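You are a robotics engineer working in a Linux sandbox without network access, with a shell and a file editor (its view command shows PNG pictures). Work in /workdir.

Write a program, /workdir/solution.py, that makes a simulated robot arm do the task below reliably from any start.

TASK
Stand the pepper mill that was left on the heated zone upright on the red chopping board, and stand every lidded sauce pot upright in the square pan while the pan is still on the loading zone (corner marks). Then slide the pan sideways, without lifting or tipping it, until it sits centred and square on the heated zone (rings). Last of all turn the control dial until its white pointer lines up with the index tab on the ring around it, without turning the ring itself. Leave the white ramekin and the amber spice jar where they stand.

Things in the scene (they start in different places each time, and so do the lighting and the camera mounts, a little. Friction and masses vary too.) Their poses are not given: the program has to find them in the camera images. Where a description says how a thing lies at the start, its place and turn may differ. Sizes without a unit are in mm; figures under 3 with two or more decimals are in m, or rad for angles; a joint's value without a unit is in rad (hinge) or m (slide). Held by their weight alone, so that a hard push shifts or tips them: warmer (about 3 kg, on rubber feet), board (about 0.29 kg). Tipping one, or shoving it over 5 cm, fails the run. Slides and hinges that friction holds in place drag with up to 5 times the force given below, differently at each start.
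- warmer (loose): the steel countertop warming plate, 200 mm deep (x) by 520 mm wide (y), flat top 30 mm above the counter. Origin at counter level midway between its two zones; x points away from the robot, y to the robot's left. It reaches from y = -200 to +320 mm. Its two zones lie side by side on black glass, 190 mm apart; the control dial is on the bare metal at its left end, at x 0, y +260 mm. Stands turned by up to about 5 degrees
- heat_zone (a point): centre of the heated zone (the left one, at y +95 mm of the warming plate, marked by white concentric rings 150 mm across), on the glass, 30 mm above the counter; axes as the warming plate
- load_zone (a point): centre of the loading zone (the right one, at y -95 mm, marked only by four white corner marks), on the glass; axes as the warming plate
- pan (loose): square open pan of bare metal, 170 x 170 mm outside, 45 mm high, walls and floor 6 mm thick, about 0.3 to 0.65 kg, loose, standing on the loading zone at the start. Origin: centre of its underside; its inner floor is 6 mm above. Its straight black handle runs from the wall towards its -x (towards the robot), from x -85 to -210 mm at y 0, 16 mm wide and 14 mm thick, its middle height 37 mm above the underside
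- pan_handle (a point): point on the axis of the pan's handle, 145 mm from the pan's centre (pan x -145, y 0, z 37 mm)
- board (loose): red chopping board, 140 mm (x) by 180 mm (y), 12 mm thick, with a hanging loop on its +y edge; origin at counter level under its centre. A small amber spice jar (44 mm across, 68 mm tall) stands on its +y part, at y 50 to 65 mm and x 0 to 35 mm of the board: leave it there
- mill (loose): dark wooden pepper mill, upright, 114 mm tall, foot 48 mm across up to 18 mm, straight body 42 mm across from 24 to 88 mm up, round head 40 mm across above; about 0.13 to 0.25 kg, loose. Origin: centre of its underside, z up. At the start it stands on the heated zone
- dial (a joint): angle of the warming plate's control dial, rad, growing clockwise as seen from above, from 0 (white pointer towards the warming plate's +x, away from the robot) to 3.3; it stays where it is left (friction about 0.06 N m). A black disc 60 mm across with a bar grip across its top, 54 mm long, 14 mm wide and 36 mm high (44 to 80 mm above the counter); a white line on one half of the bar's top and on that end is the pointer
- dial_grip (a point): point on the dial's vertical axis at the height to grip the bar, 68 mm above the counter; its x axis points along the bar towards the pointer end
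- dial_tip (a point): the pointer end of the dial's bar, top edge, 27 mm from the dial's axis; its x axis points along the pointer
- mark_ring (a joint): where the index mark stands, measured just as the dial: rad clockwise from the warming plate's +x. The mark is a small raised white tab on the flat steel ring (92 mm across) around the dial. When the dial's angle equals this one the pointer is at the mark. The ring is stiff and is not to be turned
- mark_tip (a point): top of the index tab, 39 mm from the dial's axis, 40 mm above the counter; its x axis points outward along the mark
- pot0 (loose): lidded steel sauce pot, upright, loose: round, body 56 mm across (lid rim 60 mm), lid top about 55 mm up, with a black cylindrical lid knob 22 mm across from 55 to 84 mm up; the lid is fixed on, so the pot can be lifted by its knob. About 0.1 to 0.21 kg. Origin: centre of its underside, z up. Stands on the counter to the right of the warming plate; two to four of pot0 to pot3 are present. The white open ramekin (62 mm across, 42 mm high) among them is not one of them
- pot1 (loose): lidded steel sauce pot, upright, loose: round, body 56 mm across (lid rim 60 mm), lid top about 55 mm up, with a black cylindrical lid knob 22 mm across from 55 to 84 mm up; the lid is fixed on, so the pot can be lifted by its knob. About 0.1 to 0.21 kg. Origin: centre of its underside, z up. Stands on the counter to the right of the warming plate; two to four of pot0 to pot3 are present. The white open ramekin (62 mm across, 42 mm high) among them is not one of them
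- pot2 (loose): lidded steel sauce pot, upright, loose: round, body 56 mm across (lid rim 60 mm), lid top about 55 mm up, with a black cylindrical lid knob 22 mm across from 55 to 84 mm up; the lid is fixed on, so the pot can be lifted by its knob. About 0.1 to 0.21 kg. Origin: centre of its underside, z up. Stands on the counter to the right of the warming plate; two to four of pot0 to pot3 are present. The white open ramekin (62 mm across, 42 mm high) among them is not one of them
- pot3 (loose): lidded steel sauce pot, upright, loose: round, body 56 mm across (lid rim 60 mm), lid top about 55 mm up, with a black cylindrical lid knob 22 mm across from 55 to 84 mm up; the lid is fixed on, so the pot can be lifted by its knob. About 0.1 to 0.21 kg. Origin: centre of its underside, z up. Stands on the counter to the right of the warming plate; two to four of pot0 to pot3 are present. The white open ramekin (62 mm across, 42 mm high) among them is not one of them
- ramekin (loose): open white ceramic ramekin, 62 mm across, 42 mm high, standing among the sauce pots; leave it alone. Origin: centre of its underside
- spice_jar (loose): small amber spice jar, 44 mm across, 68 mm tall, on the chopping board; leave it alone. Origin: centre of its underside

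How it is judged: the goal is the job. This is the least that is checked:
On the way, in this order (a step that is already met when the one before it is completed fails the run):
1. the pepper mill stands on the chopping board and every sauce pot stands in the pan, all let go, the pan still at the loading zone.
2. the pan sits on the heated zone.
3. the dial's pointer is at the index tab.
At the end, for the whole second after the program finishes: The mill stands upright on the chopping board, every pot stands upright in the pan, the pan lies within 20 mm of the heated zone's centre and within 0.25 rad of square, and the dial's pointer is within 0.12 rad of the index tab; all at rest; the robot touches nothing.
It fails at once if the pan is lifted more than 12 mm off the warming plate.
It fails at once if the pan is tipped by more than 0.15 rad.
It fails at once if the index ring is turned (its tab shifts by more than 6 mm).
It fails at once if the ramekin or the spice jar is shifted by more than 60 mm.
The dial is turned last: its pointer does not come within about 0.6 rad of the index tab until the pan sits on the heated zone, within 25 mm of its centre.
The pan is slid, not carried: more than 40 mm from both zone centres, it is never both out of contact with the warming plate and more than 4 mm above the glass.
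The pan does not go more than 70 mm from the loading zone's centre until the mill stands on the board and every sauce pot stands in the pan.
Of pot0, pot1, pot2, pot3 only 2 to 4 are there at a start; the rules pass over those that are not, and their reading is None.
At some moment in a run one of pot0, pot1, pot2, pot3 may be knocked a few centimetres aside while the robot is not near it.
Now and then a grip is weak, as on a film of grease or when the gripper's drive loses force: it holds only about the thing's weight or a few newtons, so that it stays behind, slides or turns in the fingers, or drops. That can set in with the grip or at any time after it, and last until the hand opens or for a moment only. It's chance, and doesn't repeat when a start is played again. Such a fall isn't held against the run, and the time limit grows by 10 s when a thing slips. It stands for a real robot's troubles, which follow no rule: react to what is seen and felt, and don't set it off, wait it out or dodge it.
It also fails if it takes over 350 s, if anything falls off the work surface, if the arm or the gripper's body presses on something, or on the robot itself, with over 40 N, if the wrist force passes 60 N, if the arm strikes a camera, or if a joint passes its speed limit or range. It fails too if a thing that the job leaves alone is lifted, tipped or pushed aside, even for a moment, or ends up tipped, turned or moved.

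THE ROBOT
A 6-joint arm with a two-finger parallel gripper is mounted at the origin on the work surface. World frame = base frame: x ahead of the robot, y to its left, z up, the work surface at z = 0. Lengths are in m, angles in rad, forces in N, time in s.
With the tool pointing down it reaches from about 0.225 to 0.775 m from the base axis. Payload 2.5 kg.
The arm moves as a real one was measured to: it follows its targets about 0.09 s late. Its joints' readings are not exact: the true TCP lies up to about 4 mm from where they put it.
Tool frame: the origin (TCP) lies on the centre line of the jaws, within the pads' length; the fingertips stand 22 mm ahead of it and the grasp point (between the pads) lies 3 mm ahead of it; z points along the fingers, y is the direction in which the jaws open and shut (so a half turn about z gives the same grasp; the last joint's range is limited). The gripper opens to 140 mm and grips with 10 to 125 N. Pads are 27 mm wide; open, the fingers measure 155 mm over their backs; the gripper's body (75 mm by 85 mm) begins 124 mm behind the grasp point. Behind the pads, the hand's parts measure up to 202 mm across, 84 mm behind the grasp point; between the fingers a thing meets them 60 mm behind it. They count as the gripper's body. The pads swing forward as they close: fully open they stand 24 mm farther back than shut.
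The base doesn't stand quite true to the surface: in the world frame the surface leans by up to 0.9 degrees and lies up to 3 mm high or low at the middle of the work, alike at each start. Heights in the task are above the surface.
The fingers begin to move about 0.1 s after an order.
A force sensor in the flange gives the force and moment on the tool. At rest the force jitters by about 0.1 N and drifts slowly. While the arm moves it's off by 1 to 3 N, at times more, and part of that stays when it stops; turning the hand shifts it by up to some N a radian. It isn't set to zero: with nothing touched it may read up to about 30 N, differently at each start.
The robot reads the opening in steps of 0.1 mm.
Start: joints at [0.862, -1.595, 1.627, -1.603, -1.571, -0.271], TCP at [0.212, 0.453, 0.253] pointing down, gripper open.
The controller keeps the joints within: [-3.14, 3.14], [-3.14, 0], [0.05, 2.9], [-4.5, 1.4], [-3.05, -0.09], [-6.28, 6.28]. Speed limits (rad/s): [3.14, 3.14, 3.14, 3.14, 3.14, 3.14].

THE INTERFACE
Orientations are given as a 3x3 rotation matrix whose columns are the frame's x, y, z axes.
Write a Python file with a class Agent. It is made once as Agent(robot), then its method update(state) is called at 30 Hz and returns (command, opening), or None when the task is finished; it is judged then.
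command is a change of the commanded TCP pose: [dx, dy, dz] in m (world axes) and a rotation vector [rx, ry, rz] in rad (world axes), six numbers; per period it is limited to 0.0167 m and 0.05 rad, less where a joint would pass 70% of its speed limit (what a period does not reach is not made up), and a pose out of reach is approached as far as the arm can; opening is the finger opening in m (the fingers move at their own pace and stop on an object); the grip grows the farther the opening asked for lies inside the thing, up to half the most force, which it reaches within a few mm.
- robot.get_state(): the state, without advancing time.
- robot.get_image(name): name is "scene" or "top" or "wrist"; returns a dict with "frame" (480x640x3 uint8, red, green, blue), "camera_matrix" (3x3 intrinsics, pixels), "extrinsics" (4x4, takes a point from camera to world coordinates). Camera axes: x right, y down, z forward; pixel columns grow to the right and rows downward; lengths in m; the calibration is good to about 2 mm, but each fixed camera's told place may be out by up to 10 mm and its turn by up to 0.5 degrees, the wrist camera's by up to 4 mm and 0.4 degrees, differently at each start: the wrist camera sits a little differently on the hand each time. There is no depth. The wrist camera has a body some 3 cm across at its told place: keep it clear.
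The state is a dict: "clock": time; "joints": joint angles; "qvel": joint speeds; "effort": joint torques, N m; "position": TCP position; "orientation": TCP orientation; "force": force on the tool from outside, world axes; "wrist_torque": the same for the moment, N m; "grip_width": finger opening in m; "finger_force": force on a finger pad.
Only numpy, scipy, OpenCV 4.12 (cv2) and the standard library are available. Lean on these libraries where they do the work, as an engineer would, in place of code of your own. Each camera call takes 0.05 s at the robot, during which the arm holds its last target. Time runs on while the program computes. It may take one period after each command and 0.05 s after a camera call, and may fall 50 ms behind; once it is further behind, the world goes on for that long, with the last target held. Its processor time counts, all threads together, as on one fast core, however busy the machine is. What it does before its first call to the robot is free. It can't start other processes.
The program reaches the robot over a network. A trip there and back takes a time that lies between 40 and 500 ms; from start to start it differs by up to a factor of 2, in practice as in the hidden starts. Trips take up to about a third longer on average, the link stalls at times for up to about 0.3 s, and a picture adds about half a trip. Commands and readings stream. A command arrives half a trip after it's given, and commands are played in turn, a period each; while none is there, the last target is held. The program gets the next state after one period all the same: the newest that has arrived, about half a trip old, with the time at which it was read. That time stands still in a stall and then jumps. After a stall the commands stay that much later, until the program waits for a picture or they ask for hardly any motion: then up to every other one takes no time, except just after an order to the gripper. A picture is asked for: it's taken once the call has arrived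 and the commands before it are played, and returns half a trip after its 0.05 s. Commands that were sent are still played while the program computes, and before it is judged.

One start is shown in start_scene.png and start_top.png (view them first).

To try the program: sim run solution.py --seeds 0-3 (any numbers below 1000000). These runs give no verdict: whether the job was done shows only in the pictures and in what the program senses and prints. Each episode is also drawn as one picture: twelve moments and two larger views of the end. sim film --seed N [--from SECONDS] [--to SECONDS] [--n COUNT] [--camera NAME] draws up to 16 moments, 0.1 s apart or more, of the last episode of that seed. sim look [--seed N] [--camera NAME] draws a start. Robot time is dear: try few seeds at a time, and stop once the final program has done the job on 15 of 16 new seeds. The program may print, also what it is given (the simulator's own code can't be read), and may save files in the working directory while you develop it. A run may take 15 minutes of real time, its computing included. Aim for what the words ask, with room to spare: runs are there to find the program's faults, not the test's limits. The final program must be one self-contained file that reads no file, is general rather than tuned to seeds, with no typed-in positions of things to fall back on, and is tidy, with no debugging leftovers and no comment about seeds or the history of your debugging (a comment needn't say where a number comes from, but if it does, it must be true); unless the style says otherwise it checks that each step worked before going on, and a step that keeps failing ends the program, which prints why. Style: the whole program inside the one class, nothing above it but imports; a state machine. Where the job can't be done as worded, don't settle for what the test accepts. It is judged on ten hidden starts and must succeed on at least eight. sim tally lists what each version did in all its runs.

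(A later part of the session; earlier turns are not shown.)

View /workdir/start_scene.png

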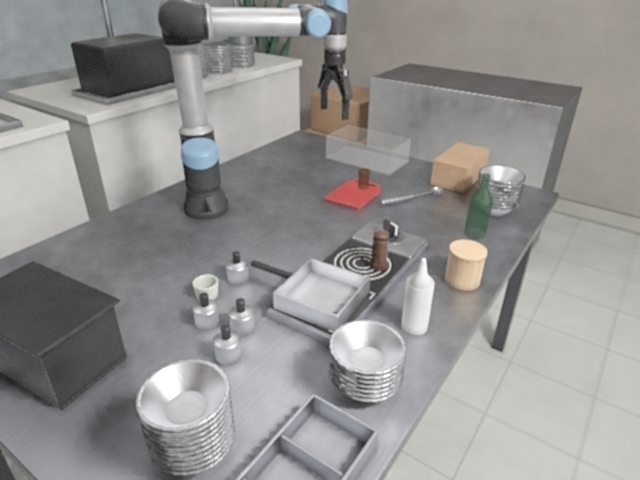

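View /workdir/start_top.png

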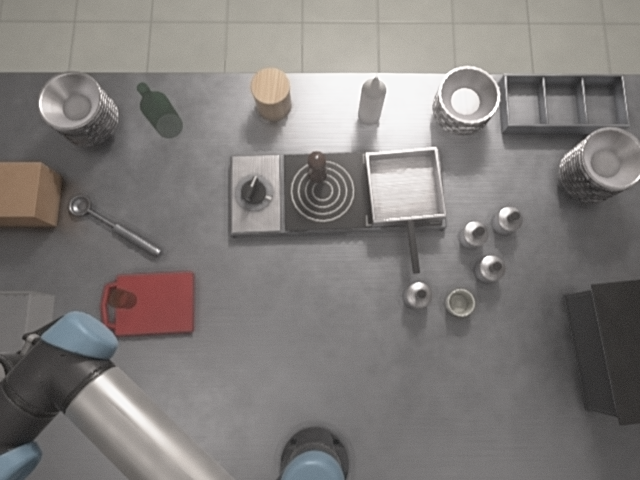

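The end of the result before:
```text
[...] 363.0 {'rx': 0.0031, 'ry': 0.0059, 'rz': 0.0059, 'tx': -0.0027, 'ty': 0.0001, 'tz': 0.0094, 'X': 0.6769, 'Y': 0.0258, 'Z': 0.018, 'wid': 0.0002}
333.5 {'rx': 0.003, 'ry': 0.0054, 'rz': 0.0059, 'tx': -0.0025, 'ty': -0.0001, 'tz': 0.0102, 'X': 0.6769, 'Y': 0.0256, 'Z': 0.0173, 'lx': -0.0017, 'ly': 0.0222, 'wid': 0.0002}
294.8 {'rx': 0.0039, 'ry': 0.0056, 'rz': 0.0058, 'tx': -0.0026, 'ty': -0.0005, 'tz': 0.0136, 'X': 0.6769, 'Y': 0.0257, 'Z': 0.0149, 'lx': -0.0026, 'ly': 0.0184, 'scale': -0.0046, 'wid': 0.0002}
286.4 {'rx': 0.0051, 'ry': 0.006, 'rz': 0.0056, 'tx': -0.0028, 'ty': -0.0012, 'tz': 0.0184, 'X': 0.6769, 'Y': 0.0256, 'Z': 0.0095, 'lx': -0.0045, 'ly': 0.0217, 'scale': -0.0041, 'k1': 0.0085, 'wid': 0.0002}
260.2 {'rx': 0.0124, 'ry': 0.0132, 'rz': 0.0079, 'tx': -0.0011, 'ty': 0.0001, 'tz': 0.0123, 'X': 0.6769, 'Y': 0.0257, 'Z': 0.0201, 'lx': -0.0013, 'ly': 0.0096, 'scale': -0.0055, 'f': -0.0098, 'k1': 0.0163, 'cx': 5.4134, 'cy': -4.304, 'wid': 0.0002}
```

```bash
cd /workdir; cat > solution.py <<'E'
from collections import Counter
from types import SimpleNamespace

import cv2
import numpy as np
from scipy import ndimage, optimize
from scipy.spatial.transform import Rotation


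class Agent:
    """Clears the heated zone, loads the pan, slides it over and sets the dial.

    A state machine: each state is a generator that yields one command per
    period and returns the next state. Things are found by fitting edge models
    to the pictures. A pose is (x, y, z, yaw) of a thing's origin.
    """

    class Failure(Exception):
        """A step cannot be completed."""

    RATE = 30
    REACH = (0.24, 0.765)
    TRAVEL = 0.18               # TCP height that clears everything in the job
    OPEN = 0.14
    GLASS = 0.030               # heights above the counter
    PAN_FLOOR = 0.036
    PAN_RIM = 0.075
    BOARD_TOP = 0.012
    SLOTS = 0.038 * np.array([(1, 1), (-1, 1), (1, -1), (-1, -1)])
    GREY, RED = 0, 1            # picture layers
    HAND_OUTLINE = np.array([   # where the open hand hides the wrist picture
        (0, 335), (60, 300), (110, 300), (160, 255), (210, 255), (210, 395),
        (270, 425), (440, 425), (465, 400), (465, 255), (515, 255), (640, 335),
        (640, 480), (0, 480)])

    def __init__(self, robot):
        self.robot = robot
        self.build_models()
        self.sensed = robot.get_state()
        self.position = np.array(self.sensed["position"])       # as commanded
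        self.rotation = Rotation.from_matrix(self.sensed["orientation"])
        self.opening = self.OPEN
        self.mount = np.eye(4)      # correction of the wrist camera's told pose
        self.finger = 0.022         # shut fingertips ahead of the TCP
        self.levels = []            # points measured on the counter
        self.heat = self.dial = self.pan = self.board = self.mill = None
        self.mill_spot = None
        self.in_pan, self.outside, self.not_pots = [], [], []
        self.pot_count = 0
        self.tries = Counter()
        self.state = self.calibrate()

    def update(self, state):
        self.sensed = state
        while self.state is not None:
            try:
                return next(self.state), self.opening
            except StopIteration as finished:
                self.state = finished.value() if finished.value else None
            except self.Failure as failure:
                print(f"Stopped: {failure}")
                self.state = None
        return None

    def attempt(self, step, limit):
        self.tries[step] += 1
        if self.tries[step] > limit:
            raise self.Failure(f"could not {step} in {limit} tries")

    def report(self, text):
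        print(f"{self.sensed['clock']:5.1f} s  {text}")

    # ------------------------------------------------------------------ states

    def calibrate(self):
        """Find the rings and correct the wrist camera's mount from them."""
        self.attempt("find the heated zone", 3)
        top = self.picture("top")
        middle, span = (self.REACH[1] / 2, 0, self.GLASS, 0), (0.39, 0.4, 0, 0)
        rough, _ = self.search([top], self.rings_model[::5], middle, span, 0.0025)
        views, seen = [], []
        for yaw, height, side in ((np.pi / 2, 0.15, 0), (0, 0.25, -0.12), (0, 0.15, 0),
                                  (0, 0.25, 0.12), (-np.pi / 2, 0.15, 0)):
            view = yield from self.look(rough, height, yaw, side=side)
            pose, score = self.find([view], self.rings_model, rough, (0.026, 0.026, 0.004, 0))
            if score > 0.55:
                views.append(view)
                seen.append((pose[:3] - view.T[:3, 3]) @ view.T[:3, :3])
        if len(views) < 4:
            return self.calibrate

        def mount(x):
            return np.block([[Rotation.from_rotvec(x[:3]).as_matrix(), x[3:6, None]], [0, 0, 0, 1]])

        def residual(x):
            errors = [x[:3] / 0.005, x[3:6] / 0.003]
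            for view, point in zip(views, seen):
                local = np.linalg.solve(view.T @ mount(x), np.r_[x[6:], 1])
                errors += [(local[:2] * point[2] / local[2] - point[:2]) / 0.0003,
                           [(local[2] - point[2]) / 0.002]]
            return np.concatenate(errors)

        fit = optimize.least_squares(residual, np.r_[np.zeros(6), rough[:3]], loss="soft_l1")
        self.mount = mount(fit.x)
        for view in views:
            view.T = view.T @ self.mount
        self.heat = np.r_[fit.x[6:], 0]
        self.levels.append(self.heat[:3] - (0, 0, self.GLASS))

        guess = self.at(self.heat, 0, 0.165, -self.GLASS)
        self.dial, score = self.find(views, self.disc_model, guess, (0.03, 0.008, 0.004, 0))
        self.mill, mill_score = self.find(views, self.mill_model, self.heat, (0.09, 0.09, 0, 0))
        if score < 0.4 or mill_score < 0.4:
            raise self.Failure("the dial or the pepper mill is not on the warming plate")
        across = self.dial - self.heat
        self.heat[3] = np.arctan2(-across[0], across[1])
        self.pan = self.at(self.heat, 0, -0.19)
        return self.find_board

    def find_board(self):
        """Choose where the mill will stand: on the half without the jar."""
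        self.attempt("find the chopping board", 3)
        outline = self.red_patch(self.picture("top"))
        first = yield from self.look(np.r_[outline.mean(0)[:2], self.BOARD_TOP], 0.22, ahead=0.09)
        centre, size, angle = cv2.minAreaRect(self.red_patch(first)[:, :2].astype(np.float32))
        guess = np.r_[centre, self.ground(centre), np.radians(angle - 90 * (size[0] > size[1]))]
        second = yield from self.look(guess, 0.2, ahead=0.03)
        board, score = self.find([first, second], self.board_model, guess, (0.012, 0.012, 0.008, 0.06), 0.003)
        if score < 0.45:
            return self.find_board
        patch = self.grid((0.015, 0.055, self.BOARD_TOP), (0.03, 0.02, 0), (0.005, 0.005, 1)).reshape(-1, 3)
        halves = [board, board + (0, 0, 0, np.pi)]
        shade = [np.nanpercentile(self.sample(first, np.array([self.at(half, *p)[:3] for p in patch]),
                                              np.zeros(len(patch))), 20) for half in halves]
        self.board = halves[np.argmin(shade)]
        self.levels.append(self.board[:3])
        self.mill_spot = self.at(self.board, 0, -0.035, self.BOARD_TOP)
        return self.move_mill

    def move_mill(self):
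        self.attempt("stand the mill on the board", 6)
        mill = yield from self.sight(self.mill_thing, self.mill, 0.02)
        if mill is None:
            return self.check_mill
        self.mill = mill
        obstacles = [(self.dial, 0.032, 0.080), (self.at(self.board, 0.018, 0.058), 0.045, 0.080),
                     (self.pan, 0.11, self.PAN_RIM), (self.at(self.pan, -0.16), 0.055, self.PAN_RIM)]
        self.mill = yield from self.transfer(self.mill_thing, mill, self.mill_spot, self.GLASS, obstacles)
        return self.check_mill

    def check_mill(self):
        view = yield from self.look(self.mill, 0.2)
        best, best_score = None, 0
        for level in (0, self.BOARD_TOP, self.GLASS):
            guess = np.r_[self.mill[:2], self.ground(self.mill) + level, 0]
            pose, score = self.find([view], self.mill_model, guess, (0.12, 0.12, 0, 0))
            if score > best_score:
                best, best_score = pose, score
        if best_score < 0.45:
            raise self.Failure("the mill no longer stands upright")
        self.mill = best
        if np.all(np.abs(self.local(self.board, best)) < (0.04, 0.06)):
            self.report("the mill stands on the board")
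            return self.touch_glass
        return self.move_mill

    def touch_glass(self):
        """Tie the fingertips' height to the heights that the camera gives."""
        self.attempt("touch the glass", 2)
        self.outside = self.spot_pots([self.picture("top")], 0.003)
        self.opening = 0
        yield from self.travel(self.heat, self.TRAVEL)
        level = self.heat[2] + self.finger
        yield from self.move(np.r_[self.heat[:2], level + 0.008])
        touched = yield from self.lower(level - 0.008, 0.0012, 2.5)
        height = self.sensed["position"][2]
        yield from self.rise()
        if not touched or height > level + 0.0065:
            return self.touch_glass
        self.finger = height - self.heat[2]
        return self.survey

    def survey(self):
        """Look over the counter to the right of the warming plate."""
        self.attempt("gather the pots", 8)
        yield from self.view_pan()
        found = list(self.outside)
        for x in (0.06, -0.17):
            view = yield from self.look(self.at(self.heat, x, -0.44, -self.GLASS), 0.3)
            found = self.spot_pots([view], 0.002) + found
        self.outside = []
        for pot in found:
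            if self.gap(pot, self.outside) > 0.045 and self.gap(pot, self.not_pots) > 0.015:
                self.outside.append(pot)
        self.report(f"{len(self.in_pan)} pots in the pan, {len(self.outside)} outside")
        if self.outside:
            return self.move_pot
        if len(self.in_pan) < max(self.pot_count, 2):
            raise self.Failure("a pot is missing or no longer stands upright")
        return self.slide_pan

    def move_pot(self):
        self.attempt("stand the pots in the pan", 14)
        slots = [self.at(self.pan, *slot) for slot in self.SLOTS]
        free = [slot for slot in slots if self.gap(slot, self.in_pan) > 0.067]
        if free:
            self.outside.sort(key=lambda pot: -self.gap(pot, [self.pan]))
            guess = self.outside.pop()
            pot = yield from self.sight(self.pot_thing, guess, 0.07)
            if pot is None:
                self.not_pots.append(guess)
                return self.move_pot if self.outside else self.survey
            self.outside = [other for other in self.outside if self.gap(other, [pot]) > 0.045]
            self.levels.append(pot[:3])
            self.pot_count = max(self.pot_count, len(self.in_pan) + 1)
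            slot = free[0]
        else:
            self.in_pan.sort(key=lambda pot: self.gap(pot, slots))
            pot = yield from self.sight(self.pot_thing, self.in_pan.pop(), 0.01)
            if pot is None:
                return self.survey
            slot = max(slots, key=lambda s: (self.gap(s, self.in_pan) > 0.067, -self.gap(s, [pot])))
        slot[2] = self.ground(slot) + self.PAN_FLOOR
        obstacles = [(other, 0.03, 0.084) for other in self.outside]
        obstacles += [(other, 0.032, 0.091) for other in self.in_pan]
        obstacles += [(other, 0.012, 0.120) for other in self.in_pan]
        left = yield from self.transfer(self.pot_thing, pot, slot, self.PAN_RIM, obstacles)
        if not self.over_pan(left):
            self.outside.append(np.r_[left[:2], self.ground(left), 0])
        if not self.outside:
            return self.survey
        yield from self.view_pan()
        return self.move_pot

    def slide_pan(self):
        """Push on a wall with both fingers spread, which also squares the pan."""
        yield from self.view_pan()
        if len(self.in_pan) < self.pot_count:
            raise self.Failure("a pot in the pan no longer stands upright")
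        error = -self.local(self.heat, self.pan)
        skew = self.pan[3] - self.heat[3]
        if np.linalg.norm(error) < 0.008 and abs(skew) < 0.08:
            self.report(f"the pan is on the heated zone, {1000 * np.linalg.norm(error):.1f} mm off centre")
            return self.turn_dial
        self.attempt("slide the pan onto the heated zone", 6)
        heading = self.heat[3] + np.pi / 2 * np.round(np.arctan2(error[1], error[0]) / (np.pi / 2))
        contact = 0.085 + 0.0135
        start = self.at(np.r_[self.pan[:3], heading], -contact - 0.008 - 0.055 * abs(skew))
        end = self.at(np.r_[self.heat[:3], heading], -contact)
        if np.linalg.norm(error) > 0.1:
            end = self.at(end, -0.05)
        self.opening = 0.09
        for point in (start, end):
            point[2] = self.ground(point) + self.GLASS + 0.02 + self.fingertip(self.opening)
        yield from self.travel(start, self.TRAVEL, heading)
        yield from self.move(np.r_[start[:2], start[2] + 0.03])
        if not (yield from self.lower(start[2], 0.0035, 6)):
            yield from self.move(end[:3], speed=0.04, stop=self.force_change(30))
            self.pan[:2] = self.at(np.r_[self.position, heading], contact)[:2]
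        yield from self.move(self.at(np.r_[self.position, heading], -0.006)[:3])
        yield from self.rise()
        return self.slide_pan

    def turn_dial(self):
        pointer, tab = yield from self.view_dial()
        if abs(tab - pointer) < 0.04:
            self.report(f"the pointer is at the tab, {abs(tab - pointer):.3f} rad off")
            return self.finish
        self.attempt("turn the dial to the tab", 5)
        yaw = (self.heat[3] - (pointer + tab) / 2 + np.pi / 2) % np.pi - np.pi / 2 + (tab - pointer) / 2
        self.opening = 0.04
        yield from self.travel(self.dial, self.TRAVEL, yaw)
        yield from self.move(np.r_[self.dial[:2], self.dial[2] + 0.054 + self.finger], speed=0.12)
        if (yield from self.grip(0.0115, 0.0125)):
            yield from self.turn(pointer - tab, 0.7, stop=self.force_change(30))
        yield from self.release(0.04)
        yield from self.rise()
        return self.turn_dial

    def finish(self):
        yield from self.view_pan()
        if len(self.in_pan) < self.pot_count or self.gap(self.pan, [self.heat]) > 0.015:
            raise self.Failure("the pan or a pot in it has been disturbed")
        self.report(f"done, with {len(self.in_pan)} pots in the pan")

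    # ---------------------------------------------------------------- handling

    def transfer(self, thing, start, goal, floor, obstacles):
        """Carry a standing thing to goal; return about where it was left.

        Obstacles are (pose, radius, height); floor is the least height to clear.
        """
        path = np.linspace(start, goal, 60)
        for pose, radius, height in obstacles:
            if self.gap(pose, path) < radius + thing.radius + 0.006:
                floor = max(floor, height)
        carry = max(self.ground(start), self.ground(goal)) + floor + 0.014
        hang = thing.grip_height + self.fingertip(thing.width)

        self.opening = thing.width + 0.028
        yield from self.move(np.r_[start[:2], self.position[2]])
        yield from self.move(np.r_[start[:2], start[2] + hang], speed=0.12)

        def lost():
            return self.sensed["grip_width"] < thing.width - 0.006

        def shift():
            return np.linalg.norm(self.in_hand(thing, hang) - seat)

        left = start
        if (yield from self.grip(thing.width - 0.01, thing.width - 0.006)):
            seat = self.in_hand(thing, hang)
            yield from self.move(np.r_[start[:2], carry + hang], speed=0.1, stop=lost)
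            if lost() or shift() > 0.002:
                self.report(f"the {thing.name} slipped while being lifted")
            else:
                yield from self.move(np.r_[goal[:2] - seat, carry + hang], speed=thing.speed, stop=lost)
                left = goal
            if not lost() and not (yield from self.set_down(left[2] + hang, thing, lost)):
                self.report(f"the place for the {thing.name} is blocked")
                yield from self.move(np.r_[self.position[:2], carry + hang], speed=0.1)
                yield from self.move(np.r_[start[:2], carry + hang], speed=thing.speed, stop=lost)
                yield from self.set_down(start[2] + hang, thing, lost)
            if lost():
                self.report(f"the {thing.name} left the fingers")
        left = np.r_[self.position[:2], left[2], 0]
        yield from self.release(thing.width + 0.022)
        yield from self.rise()
        return left

    def set_down(self, level, thing, lost):
        """Lower by feel; false if it lands higher than a slip can explain."""
        if not (yield from self.lower(level + 0.003, 0.0035, 6, lost)):
            yield from self.lower(level - 0.004, 0.0012, 2.5, lost)
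        return self.position[2] < level + thing.height - thing.grip_height

    def grip(self, opening, least):
        """Close on a thing; true if the fingers stop on it."""
        self.opening = opening
        widths = []
        for _ in range(2 * self.RATE):
            yield np.zeros(6)
            if self.sensed["grip_width"] < opening + 0.012:
                widths.append(self.sensed["grip_width"])
            if len(widths) > 6 and np.ptp(widths[-6:]) < 0.0003:
                break
        return self.sensed["grip_width"] > least

    def release(self, opening):
        self.opening = opening
        for _ in range(2 * self.RATE):
            yield np.zeros(6)
            if abs(self.sensed["grip_width"] - opening) < 0.002:
                break

    def fingertip(self, opening):
        """How far the fingertips stand ahead of the TCP at this opening."""
        return self.finger - 0.024 * (opening / self.OPEN) ** 2.4

    # ------------------------------------------------------------------ motion

    def step(self, shift, spin=(0, 0, 0)):
        self.position = self.position + shift
        self.rotation = Rotation.from_rotvec(spin) * self.rotation
        return np.r_[shift, spin]

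    def glide(self, shift, spin, duration, stop):
        """Make a smooth straight move and wait for the arm to come to rest."""
        periods = int(np.ceil(max(1.5 * duration, 0.25) * self.RATE))
        t = np.linspace(0, 1, periods + 1)
        for share in np.diff(3 * t ** 2 - 2 * t ** 3):
            if stop and stop():
                break
            yield self.step(share * shift, share * spin)
        for _ in range(int(1.5 * self.RATE)):
            actual = Rotation.from_matrix(self.sensed["orientation"])
            lag = np.linalg.norm(self.sensed["position"] - self.position)
            twist = (actual * self.rotation.inv()).magnitude()
            if lag < 0.0006 and twist < 0.003 and np.abs(self.sensed["qvel"]).max() < 0.02:
                return
            yield np.zeros(6)
        if lag > 0.005 or twist > 0.05:     # the controller cut the move short
            self.position, self.rotation = np.array(self.sensed["position"]), actual

    def move(self, target, rotation=None, speed=0.25, stop=None):
        target = np.array(target, float)
        radius = np.linalg.norm(target[:2])
        target[:2] *= np.clip(radius, *self.REACH) / radius
        shift = target - self.position
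        spin = np.zeros(3) if rotation is None else (rotation * self.rotation.inv()).as_rotvec()
        yield from self.glide(shift, spin, max(np.linalg.norm(shift) / speed, np.linalg.norm(spin) / 0.95), stop)

    def turn(self, angle, speed, stop=None):
        yield from self.glide(np.zeros(3), np.array([0, 0, angle]), abs(angle) / speed, stop)

    def travel(self, point, height, yaw=0.0):
        """Go over a point with the tool down, turning the way that keeps the wrist unwound."""
        heading = self.rotation.apply((1, 0, 0))
        now = np.arctan2(heading[1], heading[0])
        if abs(yaw - now) > 3:
            yield from self.turn((yaw - now) / 2, 0.95)
        yield from self.move(np.r_[point[:2], height], Rotation.from_euler("xz", (np.pi, yaw)))

    def rise(self):
        yield from self.move(np.r_[self.position[:2], self.TRAVEL], speed=0.2)

    def lower(self, level, lead, threshold, stop=None):
        """Descend until something is felt; true if so.

        The command never leads the reported height by more than lead, which
        bounds the contact force however late the readings come.
        """
        rest = []
        for _ in range(5):
            yield np.zeros(6)
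            rest.append(self.sensed["force"][2])
        for _ in range(25 * self.RATE):
            height = self.sensed["position"][2]
            if self.sensed["force"][2] - np.mean(rest) > threshold or (stop and stop()):
                yield self.step(np.array([0, 0, max(height - self.position[2], 0)]))
                return True
            if height < level + 0.0004:
                break
            drop = np.clip(self.position[2] - max(height - lead, level), 0, lead / 8)
            yield self.step(np.array([0, 0, -drop]))
        return False

    def force_change(self, limit):
        rest = np.array(self.sensed["force"])
        return lambda: np.linalg.norm(self.sensed["force"] - rest) > limit

    # ------------------------------------------------------------------ looking

    def look(self, point, height, yaw=0.0, ahead=0.06, side=0.0):
        """Take a wrist picture with the point ahead of the open fingers."""
        self.opening = self.OPEN
        stand = self.at(np.r_[point[:3], yaw], -ahead, -side)
        yield from self.travel(stand, max(point[2] + height, self.TRAVEL), yaw)
        yield from self.release(self.OPEN)
        return self.picture("wrist")

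    def sight(self, thing, guess, span):
        """Measure a standing thing from two sides, ending above it; None if it is not there."""
        first = yield from self.look(guess, 0.17, ahead=0.075)
        poses = self.grid(guess, (span, span, 0, 0), (0.002, 0.002, 1, 1)).reshape(-1, 4)
        scores = self.score([first], thing.model, poses)
        if guess[2] < self.ground(guess) + self.GLASS / 2 and thing is self.pot_thing:
            scores[self.over_pan(poses)] = 0
        best = np.argmax(scores - 1.5 * np.linalg.norm(poses - guess, axis=1))
        if scores[best] < thing.least_score - 0.1:
            return None
        second = yield from self.look(poses[best], 0.15, ahead=0)
        pose, score = self.find([first, second], thing.model, poses[best], (0.006, 0.006, 0.012, 0))
        return pose if score > thing.least_score else None

    def in_hand(self, thing, hang):
        """Sideways offset of the held thing from the TCP; sliding down shows in it too."""
        view = self.picture("wrist", hide_hand=False)
        below = np.r_[self.position - (0, 0, hang), 0]
        pose, _ = self.find([view], thing.top_model, below, (0.014, 0.002, 0, 0), 0.001)
        return pose[:2] - below[:2]

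    def view_pan(self):
        """Update the pan's pose and the list of pots that stand in it."""
        for ahead, side in ((0.075, 0), (0.06, 0.05), (0.09, -0.05)):
            view = yield from self.look(self.pan, 0.19, ahead=ahead, side=side)
            guess = np.r_[self.pan[:2], self.ground(self.pan) + self.GLASS, self.pan[3]]
            pan, score = self.find([view], self.pan_model, guess, (0.03, 0.03, 0, 0.16), 0.003, 0.003)
            if score > 0.55:
                break
        else:
            raise self.Failure("cannot make out the pan")
        self.pan = pan
        poses = self.grid(self.at(pan, 0, 0, 0.006), (0.066, 0.066, 0, 0), (0.002, 0.002, 1, 1))[:, :, 0, 0]
        self.in_pan = self.peaks([view], poses, np.ones(poses.shape[:2], bool), 0.0015, 0.62)

    def spot_pots(self, views, gap):
        """Poses of what look like pots standing on the counter, right of the heated zone."""
        poses = self.grid(self.at(self.heat, -0.1, -0.4), (0.3, 0.3, 0, 0), (0.0025, 0.0025, 1, 1))[:, :, 0, 0]
        poses[..., 2] = self.ground(poses)
        allowed = (np.linalg.norm(poses[..., :2], axis=-1) < self.REACH[1] + 0.02) & ~self.over_pan(poses)
        return self.peaks(views, poses, allowed, gap, 0.68)

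    def peaks(self, views, poses, allowed, gap, least):
        scores = np.zeros(allowed.shape)
        scores[allowed] = self.score(views, self.pot_model, poses[allowed], gap)
        return list(poses[(scores > least) & (scores == ndimage.maximum_filter(scores, 31))])

    def view_dial(self):
        """Angles of the pointer and the tab, clockwise from the plate's x axis."""
        views = []
        for ahead, side in ((0.075, 0), (0.02, 0.06), (0.02, -0.06)):
            views.append((yield from self.look(self.dial, 0.18, ahead=ahead, side=side)))
        sweep = np.r_[self.dial[:3], self.heat[3] - 1.65]
        sweep[:3] = self.find(views, self.disc_model, sweep, (0.006, 0.006, 0.004, 0))[0][:3]
        bar, _ = self.search(views, self.bar_model, sweep, (0, 0, 0, 1.9))
        self.dial, bar_score = self.refine(views, np.vstack([self.bar_model, self.disc_model]), bar,
                                           (0.003, 0.003, 0.003, 0.1))
        sweep[:3] = self.dial[:3]
        tab, _ = self.search(views, self.tab_model, sweep, (0, 0, 0, 1.9))
        tab, tab_score = self.refine(views, self.tab_model, tab, (0, 0, 0, 0.1))
        if bar_score < 0.4 or tab_score < 0.2:
            raise self.Failure("cannot make out the dial's pointer and tab")
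        return self.heat[3] - self.dial[3], self.heat[3] - tab[3]

    def red_patch(self, view):
        """Outline of the largest red region, as points at the board's height."""
        mask = (np.nan_to_num(view.layers[self.RED]) > 14).astype(np.uint8)
        size = 1 + int(0.016 * view.K[0, 0] / view.T[2, 3])
        mask = cv2.morphologyEx(mask, cv2.MORPH_OPEN, np.ones((size, size), np.uint8))
        contours, _ = cv2.findContours(mask, cv2.RETR_EXTERNAL, cv2.CHAIN_APPROX_NONE)
        if not contours:
            raise self.Failure("cannot see the red chopping board")
        pixels = max(contours, key=cv2.contourArea)[:, 0]
        rays = np.c_[pixels, np.ones(len(pixels))] @ np.linalg.inv(view.K).T @ view.T[:3, :3].T
        return view.T[:3, 3] + rays * (self.BOARD_TOP - view.T[2, 3]) / rays[:, 2:]

    def picture(self, name, hide_hand=True):
        image = self.robot.get_image(name)
        rgb = image["frame"].astype(np.float32)
        grey = 40 * np.log(rgb.mean(2) + 20)
        red = 67 * (rgb[..., 0] - rgb[..., 1]) / (rgb[..., 0] + rgb[..., 1] + 20)
        layers = np.stack([cv2.GaussianBlur(layer, (0, 0), 0.7) for layer in (grey, red)])
        pose = np.array(image["extrinsics"])
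        if name == "wrist":
            pose = pose @ self.mount
            if hide_hand:
                hand = cv2.fillPoly(np.zeros(grey.shape, np.uint8), [self.HAND_OUTLINE], 1)
                layers[:, hand > 0] = np.nan
        return SimpleNamespace(layers=layers, K=np.array(image["camera_matrix"]), T=pose)

    # ------------------------------------------------------------- edge models

    def build_models(self):
        """Each row of a model is a point on an edge: x, y, z, outward normal (2), sign, side, layer.

        sign is 1 if the inside is brighter, -1 if darker, 0 for either. side is
        1 if the edge shows only facing the camera, -1 only facing away, 0 always.
        """
        circle, box = self.circle, self.box
        self.rings_model = np.vstack([circle(0.9945 * radius + 0.0016 * sign, 0, sign)
                                      for radius in (0.024, 0.041, 0.058, 0.075) for sign in (1, -1)])
        self.board_model = box(-0.07, 0.07, 0.09, self.BOARD_TOP, 1, 14, self.RED)
        self.pan_model = np.vstack([box(-0.085, 0.085, 0.085, 0.045, 1, 14), box(-0.079, 0.079, 0.079, 0.045, 0, 14),
                                    box(-0.2, -0.09, 0.008, 0.044, -1, 10)[np.r_[10:20, 30:40]]])
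        self.disc_model = np.vstack([circle(0.030, 0.044, -1, 32, -1), circle(0.030, 0.035, -1, 32, 1)])
        self.bar_model = box(0.001, 0.027, 0.0026, 0.080, 1, 14)[np.r_[14:28, 42:56]]
        self.tab_model = box(0.033, 0.045, 0.0033, 0.040, 1, 8)[np.r_[8:16, 24:32]]
        knob, nut = circle(0.011, 0.084, -1), circle(0.0043, 0.114, 1, 16)
        lid = circle(0.030, 0.049, 0, 16)
        self.pot_model = np.vstack([knob, circle(0.011, 0.055, -1, 12, 1), lid])
        self.mill_model = np.vstack([nut, circle(0.024, 0, 0, 16, 1, self.RED),
                                     circle(0.020, 0.098, 0, 16, -1, self.RED)])
        self.pot_thing = SimpleNamespace(name="pot", model=self.pot_model, top_model=knob, least_score=0.6,
                                         radius=0.030, height=0.084, width=0.022, grip_height=0.060, speed=0.2)
        self.mill_thing = SimpleNamespace(name="mill", model=self.mill_model, top_model=nut, least_score=0.45,
                                          radius=0.024, height=0.114, width=0.042, grip_height=0.055, speed=0.15)

    @staticmethod
    def circle(radius, z, sign, count=24, side=0, layer=0):
        angle = np.linspace(0, 2 * np.pi, count, endpoint=False)
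        c, s = np.cos(angle), np.sin(angle)
        return np.column_stack(np.broadcast_arrays(radius * c, radius * s, z, c, s, sign, side, layer))

    @staticmethod
    def box(back, front, half_width, z, sign, count, layer=0):
        """A rectangle's edges, count points each: front, left, back, right."""
        corners = np.array([(front, -half_width), (front, half_width), (back, half_width), (back, -half_width)])
        rows = []
        for a, b, normal in zip(corners, np.roll(corners, -1, 0), ((1, 0), (0, 1), (-1, 0), (0, -1))):
            points = a + np.outer((np.arange(count) + 0.5) / count, b - a)
            rows.append(np.column_stack(np.broadcast_arrays(*points.T, z, *normal, sign, 0, layer)))
        return np.vstack(rows)

    @staticmethod
    def place(model, poses):
        """World points and normals of a model at one pose or many."""
        poses = np.asarray(poses)[..., None, :]
        c, s = np.cos(poses[..., 3]), np.sin(poses[..., 3])
        x, y, z, nx, ny = model.T[:5]
        points = np.stack(np.broadcast_arrays(c * x - s * y, s * x + c * y, z), -1) + poses[..., :3]
        return points, np.stack(np.broadcast_arrays(c * nx - s * ny, s * nx + c * ny, 0), -1)

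    @staticmethod
    def project(view, points):
        pixels = (points - view.T[:3, 3]) @ (view.T[:3, :3] @ view.K.T)
        return pixels[..., :2] / pixels[..., 2:]

    def sample(self, view, points, layers):
        pixels = self.project(view, points)
        values = np.empty(points.shape[:-1], np.float32)
        for layer in np.unique(layers).astype(int):
            rows = layers == layer
            values[..., rows] = ndimage.map_coordinates(
                view.layers[layer], [pixels[..., rows, 1], pixels[..., rows, 0]], order=1, cval=np.nan)
        return values

    def contrast(self, view, model, points, normals, gap):
        """Step in the picture across each edge point; NaN where it cannot be seen."""
        sign, side, layers = model.T[5:]
        step = self.sample(view, points - gap * normals, layers) - self.sample(view, points + gap * normals, layers)
        facing = ((view.T[:3, 3] - points) * normals).sum(-1)
        return np.where(facing * side < 0, np.nan, np.where(sign == 0, np.abs(step), step * sign))

    def score(self, views, model, poses, gap=0.0015):
        """How well each pose matches the pictures, up to 1."""
        poses = np.atleast_2d(poses)
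        scores = []
        for chunk in np.array_split(poses, 1 + len(poses) // 2000):
            points, normals = self.place(model, chunk)
            votes = np.tanh(np.hstack([self.contrast(view, model, points, normals, gap) for view in views]) / 6)
            scores.append(np.nansum(votes, 1) / np.maximum(np.isfinite(votes).sum(1), 0.6 * len(model) * len(views)))
        return np.concatenate(scores)

    def search(self, views, model, guess, span, step=0.002):
        poses = self.grid(guess, span, (step, step, 0.004, 0.02)).reshape(-1, 4)
        scores = self.score(views, model, poses, 0.75 * step)
        return poses[scores.argmax()], scores.max()

    def refine(self, views, model, start, slack):
        """Pull the model onto the nearest edges; slack is the leeway in each coordinate."""
        pose = start
        for reach in (0.003, 0.0015, 0.001):
            points, normals = self.place(model, pose)
            shifts = np.linspace(-reach, reach, 31)
            matches = []
            for view in views:
                steps = np.nan_to_num(self.contrast(view, model, points + shifts[:, None, None] * normals, normals, 0.0005))
                best, strength = steps.argmax(0), steps.max(0)
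                across = self.project(view, points + 0.001 * normals) - self.project(view, points)
                weight = np.tanh(strength / 6) * (strength > 1) * (best > 0) * (best < len(shifts) - 1)
                across *= (weight / np.linalg.norm(across, axis=1))[:, None]
                matches.append((view, self.project(view, points + shifts[best, None] * normals), across))

            def residual(x):
                moved = self.place(model, start + x * slack)[0]
                return np.concatenate([((self.project(view, moved) - edge) * across).sum(1)
                                       for view, edge, across in matches] + [0.5 * x])

            pose = start + optimize.least_squares(residual, np.zeros(4), loss="soft_l1", f_scale=0.5).x * slack
        return pose, self.score(views, model, pose)[0]

    def find(self, views, model, guess, span, step=0.002, z_slack=0.0):
        """Search within span of the guess, then refine."""
        pose, _ = self.search(views, model, guess, span, step)
        return self.refine(views, model, pose, np.where(np.array(span) > 0, (0.005, 0.005, 0.008, 0.05), (0, 0, z_slack, 0)))

    # ---------------------------------------------------------------- geometry

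    @staticmethod
    def grid(centre, span, step):
        axes = [c + d * np.arange(-round(s / d), round(s / d) + 1) for c, s, d in zip(centre, span, step)]
        return np.stack(np.meshgrid(*axes, indexing="ij"), -1)

    @staticmethod
    def at(pose, x, y=0.0, z=0.0):
        """The pose shifted along its own axes."""
        c, s = np.cos(pose[3]), np.sin(pose[3])
        return pose + np.array([c * x - s * y, s * x + c * y, z, 0])

    @staticmethod
    def local(pose, points):
        """Horizontal coordinates of points in the pose's frame."""
        c, s = np.cos(pose[3]), np.sin(pose[3])
        return (points[..., :2] - pose[:2]) @ np.array([(c, -s), (s, c)])

    @staticmethod
    def gap(point, others):
        """Horizontal distance to the nearest of the others."""
        return min((np.linalg.norm(point[:2] - other[:2]) for other in others), default=np.inf)

    def over_pan(self, points):
        """Whether points lie over the pan or its handle."""
        x, y = np.moveaxis(self.local(self.pan, points), -1, 0)
        return (x < 0.11) & np.where(x > -0.11, np.abs(y) < 0.115, (x > -0.23) & (np.abs(y) < 0.028))

    def ground(self, points):
        """Height of the counter, from a plane through the points measured on it."""
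        levels = np.array(self.levels)
        centre = levels.mean(0)
        slope = np.linalg.lstsq(np.vstack([levels[:, :2] - centre[:2], 0.06 * np.eye(2)]),
                                np.r_[levels[:, 2] - centre[2], 0, 0], rcond=None)[0]
        return centre[2] + (np.asarray(points)[..., :2] - centre[:2]) @ slope
E
cat > devtail.txt <<'E'

import pickle as _pk, os as _os
np.set_printoptions(precision=4,suppress=True,linewidth=200)
_A=Agent
class _R:
    def __init__(s,r): s.r=r; s.log=[]
    def get_state(s): return s.r.get_state()
    def get_image(s,n):
        im=s.r.get_image(n); s.log.append(dict(im,name=n,t=s.a.sensed['clock'],mount=s.a.mount.copy(),fits=[],pos=s.a.position.copy())); return im
class Agent(_A):
    V=1
    def __init__(s,r):
        w=_R(r); w.a=s; s.trace=[]; super().__init__(w)
    def name_of(s,m):
        return next((k for k,v in vars(s).items() if v is m),'m%d'%len(m))
    def refine(s,views,model,start,slack):
        p,sc=super().refine(views,model,start,slack); s.robot.log[-1]['fits'].append((s.name_of(model),model,p,sc))
        if s.V: print(f"   {s.sensed['clock']:.1f} {s.name_of(model)} {p} {sc:.2f}")
        return p,sc
    def peaks(s,views,poses,allowed,gap,least):
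        c=super().peaks(views,poses,allowed,gap,0.45); sc=[s.score(views,s.pot_model,p,gap)[0] for p in c]
        if s.V: print('    peaks',[(p[:2].round(3).tolist(),round(float(x),2)) for p,x in zip(c,sc)])
        s.robot.log[-1]['fits']+=[('peak',s.pot_model,p,x) for p,x in zip(c,sc) if x>least]
        return [p for p,x in zip(c,sc) if x>least]
    def lower(s,level,*a):
        t=s.sensed['clock']; r=yield from super().lower(level,*a)
        if s.V: print(f"    lower {r} over level {1000*(s.sensed['position'][2]-level):.1f} took {s.sensed['clock']-t:.1f}")
        return r
    def update(s,st):
        s.trace.append(np.r_[st['clock'],st['position'],st['force'],st['grip_width'],st['finger_force'],s.position,s.opening])
        try: r=super().update(st)
        except Exception:
            import traceback; print(traceback.format_exc()); r=None
        if r is None:
            k=int(abs(s.robot.log[0]['extrinsics'][0,3])*1e6)
            _pk.dump(dict(log=s.robot.log,trace=np.array(s.trace),vars={k:v for k,v in vars(s).items() if k in 'heat dial pan board mill levels finger mount in_pan'.split()}),open(f'/workdir/d/r_{k}.pkl','wb'))
            print('log',k,'finger',s.finger,'slope',s.ground(np.eye(2))-s.ground(np.zeros(2)),'heat',s.heat)
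        return r
E
cat solution.py devtail.txt > dev.py; time sim run dev.py --seeds 0
```

```text
seed 0: stopped at 360.01 s: out of time (360.01 s, 5.44 s of it while the program computed)
  peaks (forces smoothed over 0.04 s; joint_speed as a share of its limit): {'wrist_N': 17.28, 'joint_speed': 0.36}
  printed:
       4.8 rings_model [0.5877 0.1128 0.0337 0.    ] 0.84
       8.4 rings_model [0.5851 0.1146 0.03   0.    ] 0.84
       10.5 rings_model [0.5851 0.1142 0.0331 0.    ] 0.84
       12.4 rings_model [0.5848 0.1154 0.0364 0.    ] 0.85
       15.9 rings_model [0.5863 0.1164 0.0331 0.    ] 0.82
       15.9 disc_model [0.5987 0.2796 0.003  0.    ] 0.53
       15.9 mill_model [0.6292 0.1175 0.0342 0.    ] 0.84
       21.8 board_model [0.372  0.2982 0.0016 0.0536] 0.90
       26.4 mill_model [0.6292 0.1174 0.0326 0.    ] 0.85
       29.4 m16 [0.6292 0.1179 0.0326 0.    ] 0.99
       30.8 m16 [0.6292 0.1179 0.0484 0.    ] 0.98
        lower False over level 0.1 took 4.4
        lower True over level 6.2 took 0.8
       42.6 mill_model [0.3735 0.2623 0.0019 0.    ] 0.92
       42.6 mill_model [0.3742 0.263  0.0139 0.    ] 0.87
       42.6 mill_model [0.3751 0.2644 0.0319 0.    ] 0.80
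     42.6 s  the mill stands on the board
        peaks [([0.361, -0.302], 0.88), ([0.446, -0.24], 0.86), ([0.504, -0.407], 0.8)]
        lower True over level 5.7 took 4.5
       55.5 pan_model [ 0.5741 -0.0715  0.031  -0.1308] 0.89
        peaks [([0.508, -0.119], 0.53), ([0.518, -0.035], 0.46), ([0.64, -0.017], 0.49)]
        peaks [([0.364, -0.305], 0.82), ([0.449, -0.242], 0.83), ([0.506, -0.405], 0.85)]
        peaks [([0.359, -0.302], 0.82), ([0.444, -0.24], 0.83), ([0.469, -0.197], 0.51), ([0.501, -0.405], 0.85)]
     60.9 s  0 pots in the pan, 3 outside
       64.7 pot_model [ 0.4429 -0.2399 -0.0086 -0.0709] 0.87
       68.5 m24 [ 0.4572 -0.2405 -0.0086  0.    ] 0.58
       70.9 m24 [ 0.4414 -0.24    0.0901  0.    ] 0.45
     70.9 s  the pot slipped while being lifted
        lower False over level 0.2 took 13.8
        lower True over level 4.7 took 1.3
       89.6 pan_model [ 0.5741 -0.0714  0.0309 -0.1307] 0.89
        peaks [([0.508, -0.117], 0.55), ([0.518, -0.037], 0.47), ([0.64, -0.017], 0.48)]
       94.0 pot_model [ 0.4427 -0.2406 -0.0087  0.    ] 0.89
       97.7 m24 [ 0.4571 -0.2408 -0.0087  0.    ] 0.65
       100.1 m24 [ 0.4496 -0.2406  0.09    0.    ] 0.41
    100.1 s  the pot slipped while being lifted
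        lower False over level 0.2 took 13.3
        lower True over level 4.8 took 1.2
       118.1 pan_model [ 0.5741 -0.0714  0.0309 -0.131 ] 0.90
        peaks [([0.508, -0.117], 0.54), ([0.518, -0.037], 0.46), ([0.64, -0.017], 0.49)]
       122.1 pot_model [ 0.4426 -0.2412 -0.008   0.    ] 0.89
       125.6 m24 [ 0.4562 -0.242  -0.008   0.    ] 0.65
       128.0 m24 [ 0.4416 -0.241   0.09    0.    ] 0.60
    128.0 s  the pot slipped while being lifted
        lower False over level 0.1 took 13.2
        lower True over level 4.6 took 1.3
       146.2 pan_model [ 0.5741 -0.0714  0.0309 -0.131 ] 0.89
        peaks [([0.508, -0.117], 0.56), ([0.518, -0.037], 0.47), ([0.64, -0.017], 0.49)]
       150.2 pot_model [ 0.4426 -0.2415 -0.0086  0.    ] 0.88
       153.8 m24 [ 0.4414 -0.242  -0.0086  0.    ] 0.52
       156.3 m24 [ 0.4487 -0.2417  0.09    0.    ] 0.42
    156.3 s  the pot slipped while being lifted
        lower False over level 0.2 took 13.1
        lower True over level 4.7 took 1.4
       174.2 pan_model [ 0.5741 -0.0714  0.0309 -0.1311] 0.89
        peaks [([0.508, -0.117], 0.54), ([0.518, -0.037], 0.47), ([0.64, -0.017], 0.48)]
       178.3 pot_model [ 0.4424 -0.2423 -0.0088  0.    ] 0.89
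       181.9 m24 [ 0.4565 -0.2432 -0.0088  0.    ] 0.74
       184.4 m24 [ 0.4411 -0.2423  0.09    0.    ] 0.51
    184.4 s  the pot slipped while being lifted
        lower False over level 0.4 took 13.6
        lower True over level 4.9 took 1.2
       202.6 pan_model [ 0.5741 -0.0714  0.0308 -0.1309] 0.89
        peaks [([0.508, -0.117], 0.55), ([0.518, -0.039], 0.46), ([0.64, -0.017], 0.49)]
       206.8 pot_model [ 0.4423 -0.2431 -0.0087  0.    ] 0.89
       210.4 m24 [ 0.4565 -0.244  -0.0087  0.    ] 0.67
       212.8 m24 [ 0.4486 -0.243   0.09    0.    ] 0.41
    212.8 s  the pot slipped while being lifted
        lower False over level 0.3 took 13.5
        lower True over level 4.8 took 1.3
       231.2 pan_model [ 0.5741 -0.0714  0.0308 -0.131 ] 0.89
        peaks [([0.508, -0.117], 0.55), ([0.518, -0.037], 0.46), ([0.64, -0.017], 0.49)]
       235.2 pot_model [ 0.4421 -0.2439 -0.0092  0.    ] 0.89
       238.9 m24 [ 0.4411 -0.2447 -0.0092  0.    ] 0.53
       241.4 m24 [ 0.441 -0.244  0.09   0.   ] 0.42
        lower False over level 0.3 took 6.9
        lower False over level 0.3 took 2.6
       256.8 pan_model [ 0.5741 -0.0715  0.031  -0.131 ] 0.91
        peaks [([0.508, -0.118], 0.56), ([0.518, -0.038], 0.46), ([0.618, -0.038], 0.92)]
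       261.4 pot_model [ 0.358  -0.3034 -0.0093 -0.0709] 0.88
       265.1 m24 [ 0.3563 -0.3032 -0.0093  0.    ] 0.70
    267.2 s  the pot slipped while being lifted
    267.2 s  the pot left the fingers
       270.8 pan_model [ 0.5741 -0.0714  0.0309 -0.1308] 0.91
        peaks [([0.508, -0.117], 0.55), ([0.618, -0.037], 0.93)]
       275.4 pot_model [ 0.358  -0.309  -0.0087  0.    ] 0.87
       279.1 m24 [ 0.3569 -0.309  -0.0087  0.    ] 0.55
       281.6 m24 [ 0.3717 -0.3094  0.0873  0.    ] 0.63
    281.6 s  the pot slipped while being lifted
        lower False over level 0.2 took 13.0
        lower True over level 4.6 took 1.4
       300.1 pan_model [ 0.5741 -0.0714  0.0309 -0.1312] 0.91
        peaks [([0.508, -0.117], 0.57), ([0.518, -0.037], 0.46), ([0.618, -0.037], 0.92)]
       304.7 pot_model [ 0.358  -0.3095 -0.0091  0.    ] 0.87
       308.4 m24 [ 0.3569 -0.3095 -0.0091  0.    ] 0.63
       310.8 m24 [ 0.3566 -0.3092  0.0871  0.    ] 0.49
        lower False over level 0.3 took 6.9
        lower True over level 1.8 took 2.3
       326.0 pan_model [ 0.5741 -0.0715  0.0309 -0.131 ] 0.91
        peaks [([0.508, -0.117], 0.56), ([0.542, -0.027], 0.87), ([0.618, -0.037], 0.89)]
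       330.8 pot_model [ 0.5013 -0.408  -0.0102 -0.0709] 0.88
       334.4 m24 [ 0.4999 -0.4079 -0.0102  0.    ] 0.56
       336.9 m24 [ 0.5001 -0.4077  0.0864  0.    ] 0.43
        lower False over level 0.4 took 6.5
        lower True over level 1.4 took 2.5
       352.3 pan_model [ 0.5741 -0.0715  0.0309 -0.1312] 0.95
        peaks [([0.508, -0.117], 0.56), ([0.542, -0.027], 0.88), ([0.608, -0.113], 0.87), ([0.618, -0.037], 0.91)]
        peaks []
        peaks [([0.471, -0.195], 0.51)]
    357.9 s  3 pots in the pan, 0 outside
seed 0 drawn, picture: /workdir/pics/film_10_0.png
1 run

real	5m47.043s
user	0m0.030s
sys	0m0.004s
```

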